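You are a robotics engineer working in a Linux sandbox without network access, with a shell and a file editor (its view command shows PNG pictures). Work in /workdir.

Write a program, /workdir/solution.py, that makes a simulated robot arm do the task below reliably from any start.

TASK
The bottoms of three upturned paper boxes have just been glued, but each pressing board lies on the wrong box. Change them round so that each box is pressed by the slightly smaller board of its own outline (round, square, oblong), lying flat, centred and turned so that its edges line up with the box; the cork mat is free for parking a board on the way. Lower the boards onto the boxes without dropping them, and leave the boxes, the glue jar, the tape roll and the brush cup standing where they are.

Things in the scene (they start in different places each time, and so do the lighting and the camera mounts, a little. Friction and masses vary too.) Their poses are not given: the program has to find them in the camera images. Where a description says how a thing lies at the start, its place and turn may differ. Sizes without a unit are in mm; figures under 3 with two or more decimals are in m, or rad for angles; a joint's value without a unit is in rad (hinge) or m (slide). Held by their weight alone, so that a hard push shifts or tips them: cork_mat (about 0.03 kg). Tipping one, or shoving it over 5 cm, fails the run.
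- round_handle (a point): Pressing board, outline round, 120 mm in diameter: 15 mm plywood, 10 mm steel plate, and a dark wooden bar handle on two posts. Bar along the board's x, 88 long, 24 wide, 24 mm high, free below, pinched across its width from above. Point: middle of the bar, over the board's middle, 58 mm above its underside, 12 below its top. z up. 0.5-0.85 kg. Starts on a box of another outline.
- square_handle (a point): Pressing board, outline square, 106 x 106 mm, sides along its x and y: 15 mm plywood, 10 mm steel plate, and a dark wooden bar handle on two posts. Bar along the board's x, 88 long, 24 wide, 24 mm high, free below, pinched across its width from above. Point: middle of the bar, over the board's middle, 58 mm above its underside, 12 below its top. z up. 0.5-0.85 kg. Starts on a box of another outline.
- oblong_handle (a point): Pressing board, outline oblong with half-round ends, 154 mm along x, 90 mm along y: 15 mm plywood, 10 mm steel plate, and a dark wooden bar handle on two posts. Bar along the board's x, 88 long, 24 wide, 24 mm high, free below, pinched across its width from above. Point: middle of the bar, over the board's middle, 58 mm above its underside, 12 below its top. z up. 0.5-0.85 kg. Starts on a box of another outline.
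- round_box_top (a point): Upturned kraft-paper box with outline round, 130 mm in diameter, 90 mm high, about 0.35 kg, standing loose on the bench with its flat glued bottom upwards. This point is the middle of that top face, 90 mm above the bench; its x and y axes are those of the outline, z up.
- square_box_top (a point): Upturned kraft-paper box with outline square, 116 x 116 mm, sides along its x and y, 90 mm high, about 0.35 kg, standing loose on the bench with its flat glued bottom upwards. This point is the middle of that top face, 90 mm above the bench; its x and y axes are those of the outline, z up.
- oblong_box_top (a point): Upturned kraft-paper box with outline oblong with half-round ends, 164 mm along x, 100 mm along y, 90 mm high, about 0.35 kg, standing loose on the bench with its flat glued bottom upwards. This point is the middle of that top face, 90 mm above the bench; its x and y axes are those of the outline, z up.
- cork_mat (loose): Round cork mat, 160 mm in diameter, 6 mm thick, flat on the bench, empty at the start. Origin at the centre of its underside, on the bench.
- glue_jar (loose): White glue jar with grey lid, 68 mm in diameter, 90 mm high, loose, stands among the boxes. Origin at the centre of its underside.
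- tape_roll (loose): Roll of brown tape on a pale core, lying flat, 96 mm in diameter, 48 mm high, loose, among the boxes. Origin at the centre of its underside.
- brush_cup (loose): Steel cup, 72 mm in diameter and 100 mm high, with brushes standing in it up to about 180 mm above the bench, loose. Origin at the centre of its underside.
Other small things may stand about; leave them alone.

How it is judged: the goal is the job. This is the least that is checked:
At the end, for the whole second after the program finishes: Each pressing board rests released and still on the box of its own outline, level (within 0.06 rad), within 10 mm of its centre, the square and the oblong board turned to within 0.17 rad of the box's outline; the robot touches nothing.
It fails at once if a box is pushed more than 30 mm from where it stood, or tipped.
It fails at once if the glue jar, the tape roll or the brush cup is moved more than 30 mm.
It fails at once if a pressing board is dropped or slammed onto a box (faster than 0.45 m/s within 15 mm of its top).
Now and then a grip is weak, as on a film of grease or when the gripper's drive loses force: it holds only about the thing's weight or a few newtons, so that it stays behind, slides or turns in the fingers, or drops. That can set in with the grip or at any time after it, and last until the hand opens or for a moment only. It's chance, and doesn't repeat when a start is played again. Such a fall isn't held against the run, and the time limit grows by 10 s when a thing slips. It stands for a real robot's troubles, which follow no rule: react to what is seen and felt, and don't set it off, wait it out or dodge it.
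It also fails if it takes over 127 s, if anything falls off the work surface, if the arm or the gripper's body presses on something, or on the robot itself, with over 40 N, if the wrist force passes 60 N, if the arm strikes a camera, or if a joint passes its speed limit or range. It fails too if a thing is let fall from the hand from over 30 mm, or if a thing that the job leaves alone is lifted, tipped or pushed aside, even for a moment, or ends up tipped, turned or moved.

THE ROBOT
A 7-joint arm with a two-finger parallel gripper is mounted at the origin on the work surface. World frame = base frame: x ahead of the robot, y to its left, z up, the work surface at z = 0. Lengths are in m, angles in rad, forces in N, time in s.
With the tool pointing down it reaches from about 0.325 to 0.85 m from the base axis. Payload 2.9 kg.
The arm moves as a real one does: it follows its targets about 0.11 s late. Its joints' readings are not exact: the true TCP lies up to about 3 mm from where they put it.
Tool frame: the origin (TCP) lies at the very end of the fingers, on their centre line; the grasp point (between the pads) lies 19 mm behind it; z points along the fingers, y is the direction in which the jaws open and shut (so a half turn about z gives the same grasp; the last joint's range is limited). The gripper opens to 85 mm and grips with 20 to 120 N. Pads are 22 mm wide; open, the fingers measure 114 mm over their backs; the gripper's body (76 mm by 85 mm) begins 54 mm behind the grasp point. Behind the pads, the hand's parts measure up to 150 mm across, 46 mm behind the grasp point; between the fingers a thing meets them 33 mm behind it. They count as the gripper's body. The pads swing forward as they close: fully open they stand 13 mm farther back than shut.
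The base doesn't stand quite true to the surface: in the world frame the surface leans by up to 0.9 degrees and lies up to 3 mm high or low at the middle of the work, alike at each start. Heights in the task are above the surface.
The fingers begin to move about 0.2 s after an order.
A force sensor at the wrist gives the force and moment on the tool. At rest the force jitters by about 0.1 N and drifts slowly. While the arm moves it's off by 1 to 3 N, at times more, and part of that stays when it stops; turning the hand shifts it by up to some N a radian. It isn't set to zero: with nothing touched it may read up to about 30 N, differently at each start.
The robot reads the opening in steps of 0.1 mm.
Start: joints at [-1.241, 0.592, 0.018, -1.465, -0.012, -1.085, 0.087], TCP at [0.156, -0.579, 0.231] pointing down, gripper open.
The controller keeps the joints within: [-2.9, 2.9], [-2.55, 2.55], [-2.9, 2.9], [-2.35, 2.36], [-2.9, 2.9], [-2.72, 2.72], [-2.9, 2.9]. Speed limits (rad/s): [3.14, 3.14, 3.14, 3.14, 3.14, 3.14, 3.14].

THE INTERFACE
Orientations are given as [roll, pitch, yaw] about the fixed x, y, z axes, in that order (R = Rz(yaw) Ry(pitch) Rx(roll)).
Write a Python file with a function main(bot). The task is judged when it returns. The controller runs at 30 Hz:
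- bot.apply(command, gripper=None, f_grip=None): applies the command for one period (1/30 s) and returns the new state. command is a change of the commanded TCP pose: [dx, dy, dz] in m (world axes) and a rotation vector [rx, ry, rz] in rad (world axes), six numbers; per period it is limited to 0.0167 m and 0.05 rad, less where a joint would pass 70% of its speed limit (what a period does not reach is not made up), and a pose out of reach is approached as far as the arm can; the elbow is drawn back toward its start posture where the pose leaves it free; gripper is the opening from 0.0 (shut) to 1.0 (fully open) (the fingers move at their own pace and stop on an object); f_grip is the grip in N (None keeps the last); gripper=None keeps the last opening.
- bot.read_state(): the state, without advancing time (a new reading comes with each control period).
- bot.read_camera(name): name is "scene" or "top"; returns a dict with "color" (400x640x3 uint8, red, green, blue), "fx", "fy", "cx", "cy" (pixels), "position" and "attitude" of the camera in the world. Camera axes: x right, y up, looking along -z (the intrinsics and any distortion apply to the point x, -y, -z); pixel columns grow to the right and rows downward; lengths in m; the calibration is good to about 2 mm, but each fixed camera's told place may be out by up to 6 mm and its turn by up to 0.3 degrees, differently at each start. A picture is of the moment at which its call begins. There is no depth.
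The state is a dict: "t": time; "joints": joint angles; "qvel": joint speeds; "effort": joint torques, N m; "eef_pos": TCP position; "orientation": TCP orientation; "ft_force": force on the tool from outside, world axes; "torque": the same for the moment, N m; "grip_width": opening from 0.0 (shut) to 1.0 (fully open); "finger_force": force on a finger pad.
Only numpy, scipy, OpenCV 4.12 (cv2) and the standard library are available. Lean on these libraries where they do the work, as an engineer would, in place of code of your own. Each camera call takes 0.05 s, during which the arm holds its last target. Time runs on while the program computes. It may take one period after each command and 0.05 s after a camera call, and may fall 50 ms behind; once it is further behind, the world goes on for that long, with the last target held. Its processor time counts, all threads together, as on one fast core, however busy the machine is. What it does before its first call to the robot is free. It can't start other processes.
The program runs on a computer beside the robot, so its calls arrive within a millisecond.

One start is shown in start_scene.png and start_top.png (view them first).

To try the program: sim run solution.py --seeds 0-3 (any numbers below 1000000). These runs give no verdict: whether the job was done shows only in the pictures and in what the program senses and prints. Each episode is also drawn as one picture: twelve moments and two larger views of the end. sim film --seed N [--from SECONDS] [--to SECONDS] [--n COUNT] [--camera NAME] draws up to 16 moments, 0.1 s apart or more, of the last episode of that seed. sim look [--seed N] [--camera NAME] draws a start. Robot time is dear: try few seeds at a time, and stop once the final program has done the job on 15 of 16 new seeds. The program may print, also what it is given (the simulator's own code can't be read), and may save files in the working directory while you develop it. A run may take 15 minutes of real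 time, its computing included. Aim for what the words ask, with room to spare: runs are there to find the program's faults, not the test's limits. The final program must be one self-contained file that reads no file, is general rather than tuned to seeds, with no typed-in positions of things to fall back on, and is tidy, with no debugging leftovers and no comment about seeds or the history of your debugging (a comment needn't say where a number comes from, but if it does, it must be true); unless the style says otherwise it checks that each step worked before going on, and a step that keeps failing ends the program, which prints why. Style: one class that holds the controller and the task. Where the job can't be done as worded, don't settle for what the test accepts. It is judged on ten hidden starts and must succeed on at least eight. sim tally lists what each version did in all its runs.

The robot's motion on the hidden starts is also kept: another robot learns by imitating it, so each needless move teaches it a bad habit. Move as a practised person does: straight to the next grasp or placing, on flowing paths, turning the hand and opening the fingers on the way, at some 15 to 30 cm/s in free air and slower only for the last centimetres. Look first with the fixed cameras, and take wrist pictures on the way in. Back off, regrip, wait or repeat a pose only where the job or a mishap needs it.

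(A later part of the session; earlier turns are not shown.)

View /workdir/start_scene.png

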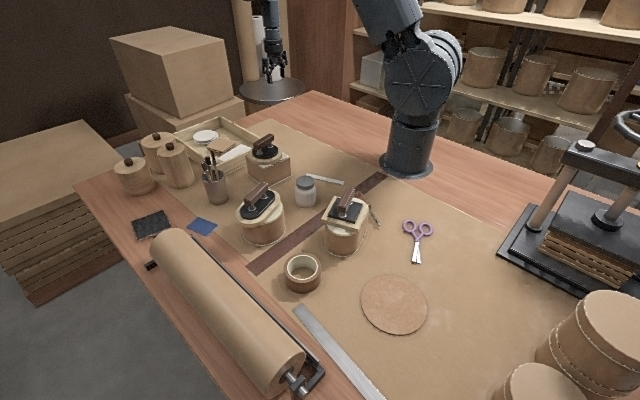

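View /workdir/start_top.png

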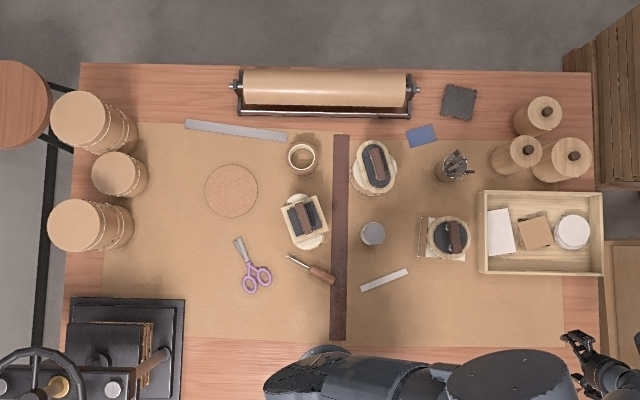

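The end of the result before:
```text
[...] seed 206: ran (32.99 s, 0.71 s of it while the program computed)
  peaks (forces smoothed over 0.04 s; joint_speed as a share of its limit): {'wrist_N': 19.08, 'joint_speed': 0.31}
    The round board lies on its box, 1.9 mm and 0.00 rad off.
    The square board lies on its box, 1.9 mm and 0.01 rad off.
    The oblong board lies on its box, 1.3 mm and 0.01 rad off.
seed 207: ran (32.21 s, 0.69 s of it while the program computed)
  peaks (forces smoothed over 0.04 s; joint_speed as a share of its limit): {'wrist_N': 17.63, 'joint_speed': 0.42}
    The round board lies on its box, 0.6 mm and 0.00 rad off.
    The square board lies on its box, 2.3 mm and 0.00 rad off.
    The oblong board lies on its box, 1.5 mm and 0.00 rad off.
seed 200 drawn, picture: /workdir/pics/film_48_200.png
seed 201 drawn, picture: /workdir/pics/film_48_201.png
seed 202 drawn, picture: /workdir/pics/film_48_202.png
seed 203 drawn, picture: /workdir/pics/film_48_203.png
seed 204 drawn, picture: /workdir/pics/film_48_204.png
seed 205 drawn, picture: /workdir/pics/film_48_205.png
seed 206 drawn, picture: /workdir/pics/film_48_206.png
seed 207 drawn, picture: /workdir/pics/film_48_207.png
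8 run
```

```bash
cd /workdir; sim run solution.py --seeds 208-215 | grep -vE "printed|drawn"; python3 - <<'E'
import cv2,glob,numpy as np
for k,r in (('z',range(200,208)),('z2',range(208,216))):
    ims=[cv2.imread(glob.glob(f'pics/film_*_{s}.png')[0]) for s in r]
    ims=[cv2.resize(np.hstack([i[770:1030,100:500],i[770:1030,730:1130]]),None,fx=1.2,fy=1.2,interpolation=cv2.INTER_CUBIC) for i in ims]
    cv2.imwrite(f'pics/{k}.png',np.vstack([np.hstack(ims[i:i+2]) for i in range(0,8,2)]))
E
sim tally
```

View /workdir/pics/z.png

View /workdir/pics/z2.png

```text
seed 208: ran (30.2 s, 0.75 s of it while the program computed)
  peaks (forces smoothed over 0.04 s; joint_speed as a share of its limit): {'wrist_N': 25.86, 'joint_speed': 0.46}
    The round board lies on its box, 0.6 mm and 0.00 rad off.
    The square board lies on its box, 4.6 mm and 0.00 rad off.
    The oblong board lies on its box, 2.2 mm and 0.01 rad off.
seed 209: ran (29.14 s, 0.72 s of it while the program computed)
  peaks (forces smoothed over 0.04 s; joint_speed as a share of its limit): {'wrist_N': 17.85, 'joint_speed': 0.45}
    The round board lies on its box, 0.1 mm and 0.00 rad off.
    The square board lies on its box, 2.2 mm and 0.00 rad off.
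    The oblong board lies on its box, 1.2 mm and 0.02 rad off.
seed 210: ran (29.12 s, 0.76 s of it while the program computed)
  peaks (forces smoothed over 0.04 s; joint_speed as a share of its limit): {'wrist_N': 27.45, 'joint_speed': 0.52}
    The round board lies on its box, 0.7 mm and 0.00 rad off.
    The square board lies on its box, 2.8 mm and 0.00 rad off.
    The oblong board lies on its box, 0.8 mm and 0.02 rad off.
seed 211: ran (32.12 s, 0.7 s of it while the program computed)
  peaks (forces smoothed over 0.04 s; joint_speed as a share of its limit): {'wrist_N': 25.43, 'joint_speed': 0.33}
    The round board lies on its box, 0.8 mm and 0.00 rad off.
    The square board lies on its box, 2.0 mm and 0.01 rad off.
    The oblong board lies on its box, 0.9 mm and 0.02 rad off.
seed 212: ran (32.47 s, 0.72 s of it while the program computed)
  peaks (forces smoothed over 0.04 s; joint_speed as a share of its limit): {'wrist_N': 28.57, 'joint_speed': 0.23}
    The round board lies on its box, 0.4 mm and 0.00 rad off.
    The square board lies on its box, 0.8 mm and 0.01 rad off.
    The oblong board lies on its box, 2.5 mm and 0.01 rad off.
seed 213: ran (30.47 s, 0.73 s of it while the program computed)
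  peaks (forces smoothed over 0.04 s; joint_speed as a share of its limit): {'wrist_N': 26.95, 'joint_speed': 0.48}
    The round board lies on its box, 1.2 mm and 0.00 rad off.
    The square board lies on its box, 1.3 mm and 0.03 rad off.
    The oblong board lies on its box, 1.4 mm and 0.02 rad off.
seed 214: ran (32.93 s, 0.72 s of it while the program computed)
  peaks (forces smoothed over 0.04 s; joint_speed as a share of its limit): {'wrist_N': 22.69, 'joint_speed': 0.22}
    The round board lies on its box, 0.9 mm and 0.00 rad off.
    The square board lies on its box, 0.4 mm and 0.01 rad off.
    The oblong board lies on its box, 1.7 mm and 0.01 rad off.
seed 215: ran (31.21 s, 0.72 s of it while the program computed)
  peaks (forces smoothed over 0.04 s; joint_speed as a share of its limit): {'wrist_N': 28.21, 'joint_speed': 0.25}
    The round board lies on its box, 1.6 mm and 0.00 rad off.
    The square board lies on its box, 1.1 mm and 0.00 rad off.
    The oblong board lies on its box, 3.0 mm and 0.01 rad off.
8 run
version 1, grab.py: 12 runs, on seeds 0-11; peak wrist force 0 N, highest fall 0 mm, largest shift of a thing to be left alone 0 mm
version 2, dev.py: 2 runs, on seeds 0-1; peak wrist force 56 N, highest fall 0 mm, largest shift of a thing to be left alone 1 mm
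version 3, dev.py: 4 runs, on seeds 2-5; peak wrist force 26 N, highest fall 0 mm, largest shift of a thing to be left alone 2 mm
version 4, dev.py: 8 runs, on seeds 6-13; peak wrist force 32 N, highest fall 0 mm, largest shift of a thing to be left alone 2 mm
version 5, drop.py: 6 runs, on seeds 20-25; peak wrist force 69 N, highest fall 89 mm, largest shift of a thing to be left alone 33 mm
version 6, drop.py: 4 runs, on seeds 24,26-28; peak wrist force 28 N, highest fall 176 mm, largest shift of a thing to be left alone 52 mm
version 7, solution.py: 4 runs, on seeds 100-103; peak wrist force 20 N, highest fall 0 mm, largest shift of a thing to be left alone 2 mm
version 8, solution.py as it stands: 16 runs, on seeds 200-215; peak wrist force 32 N, highest fall 0 mm, largest shift of a thing to be left alone 2 mm
```

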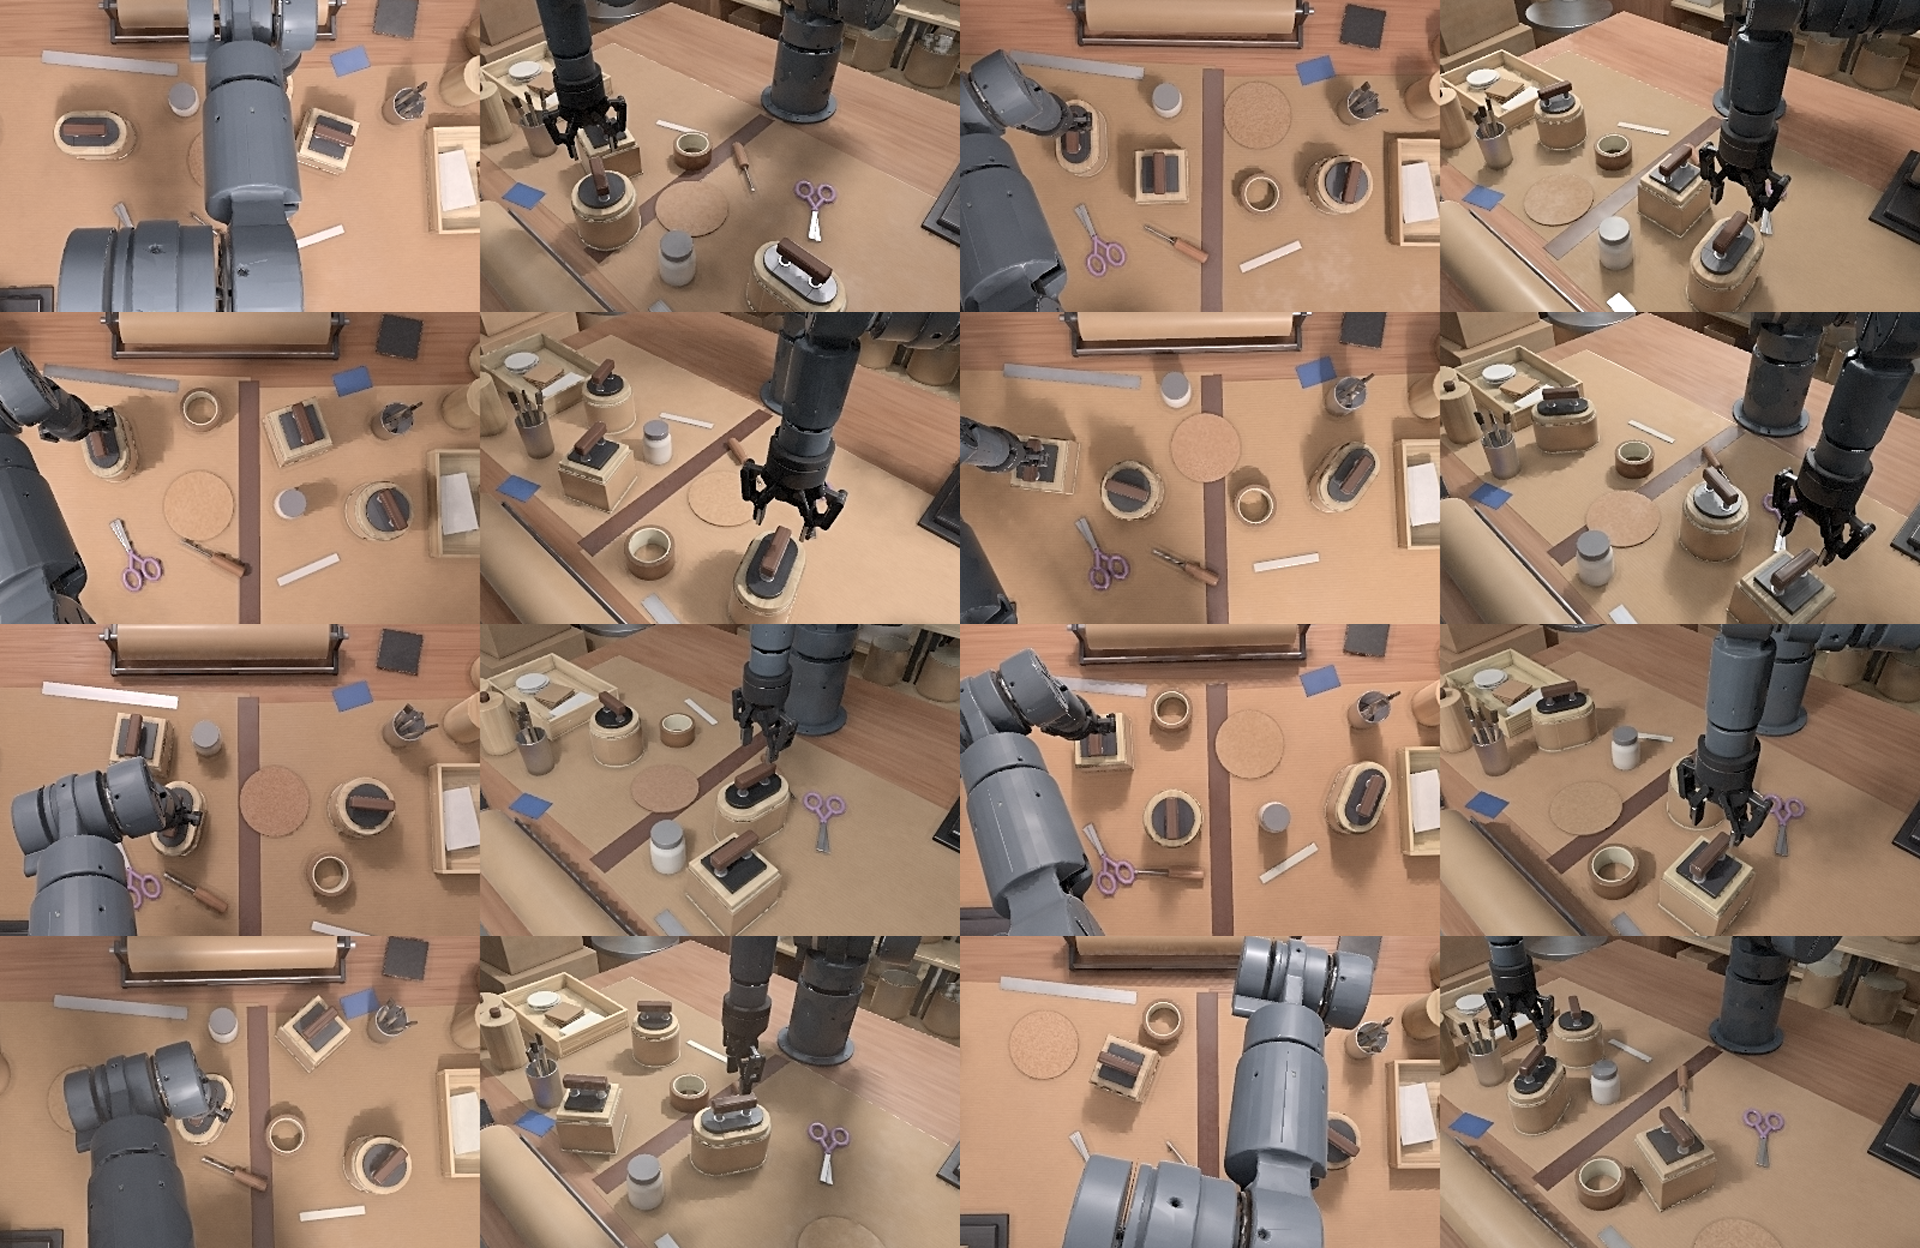

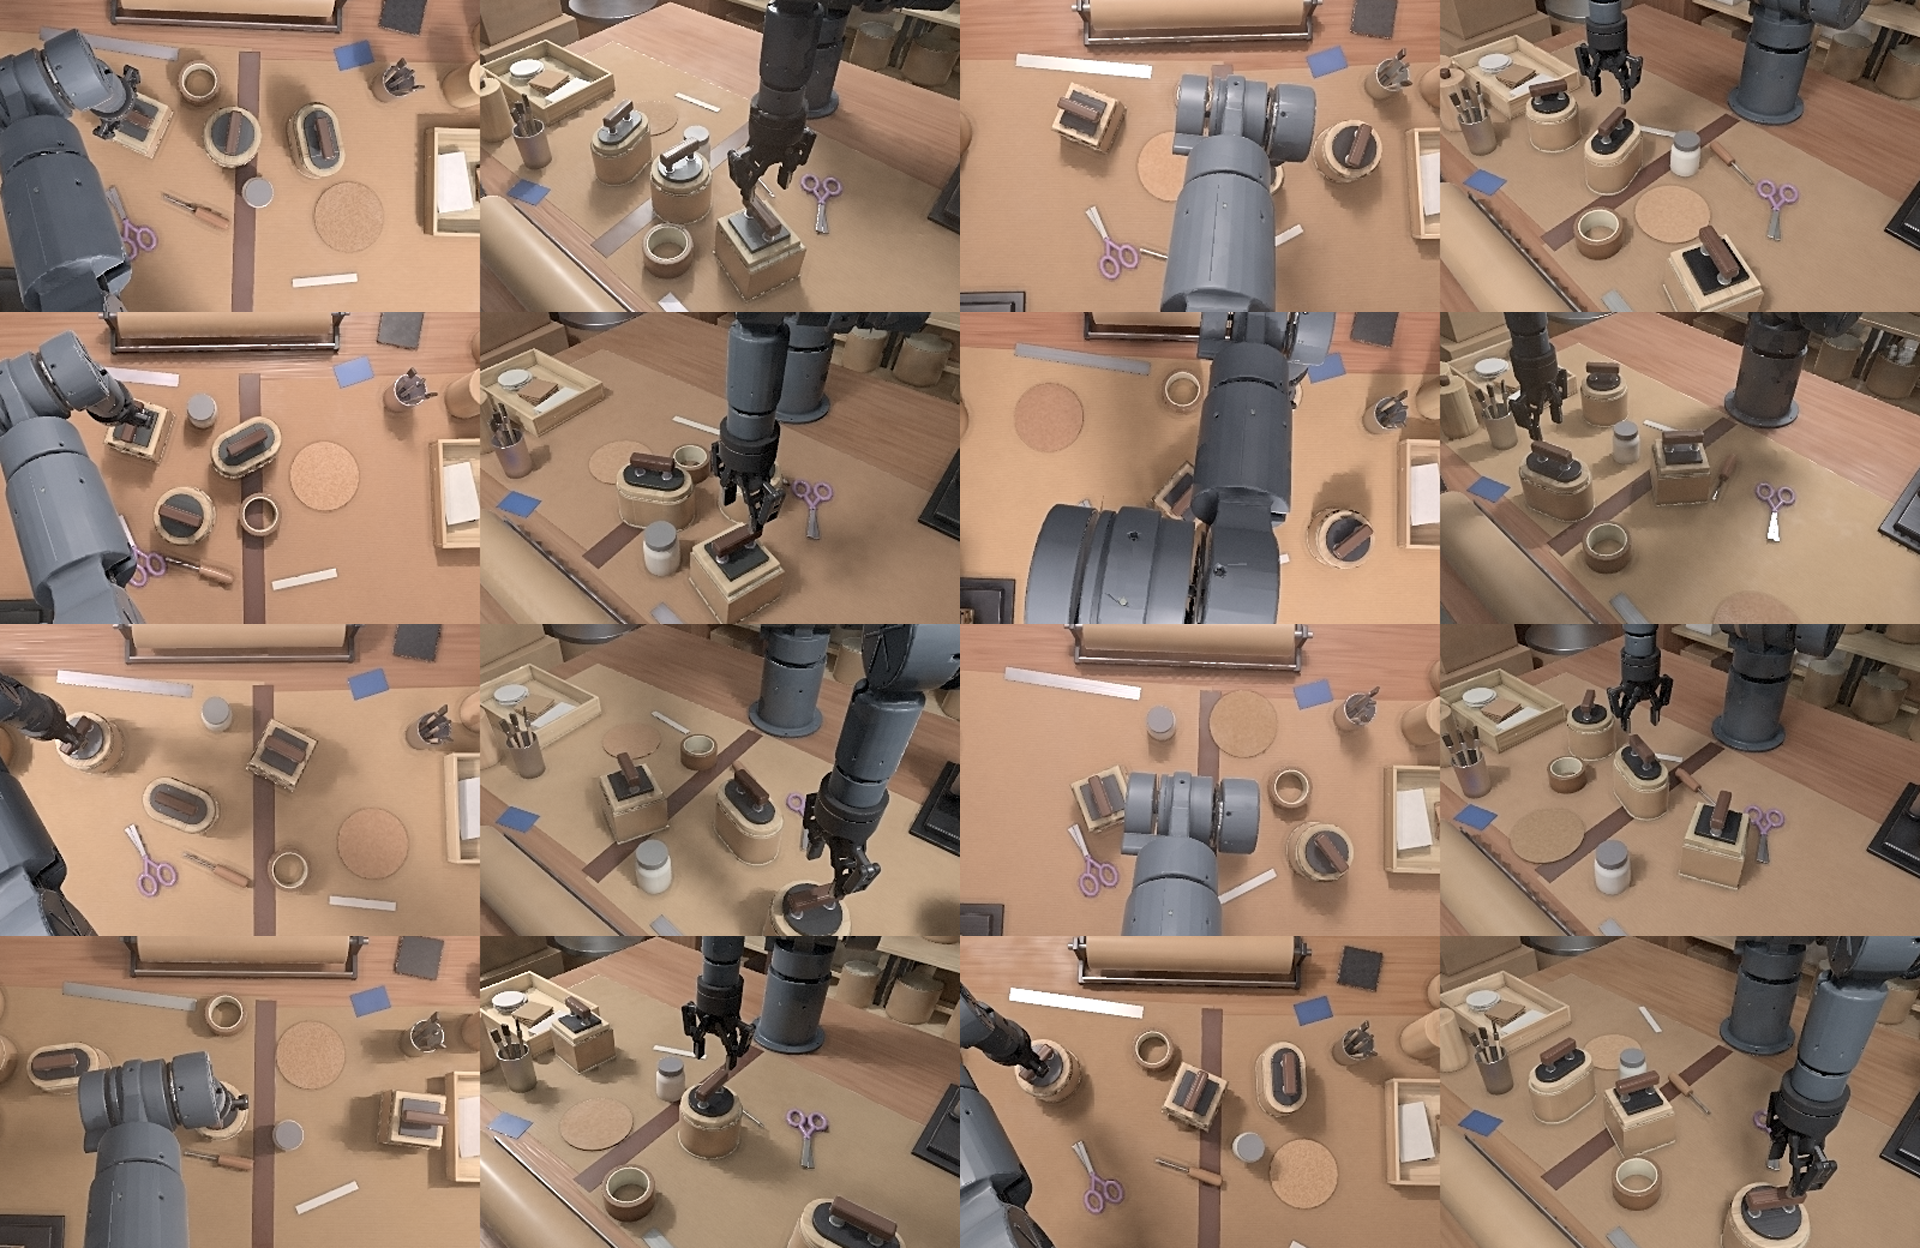

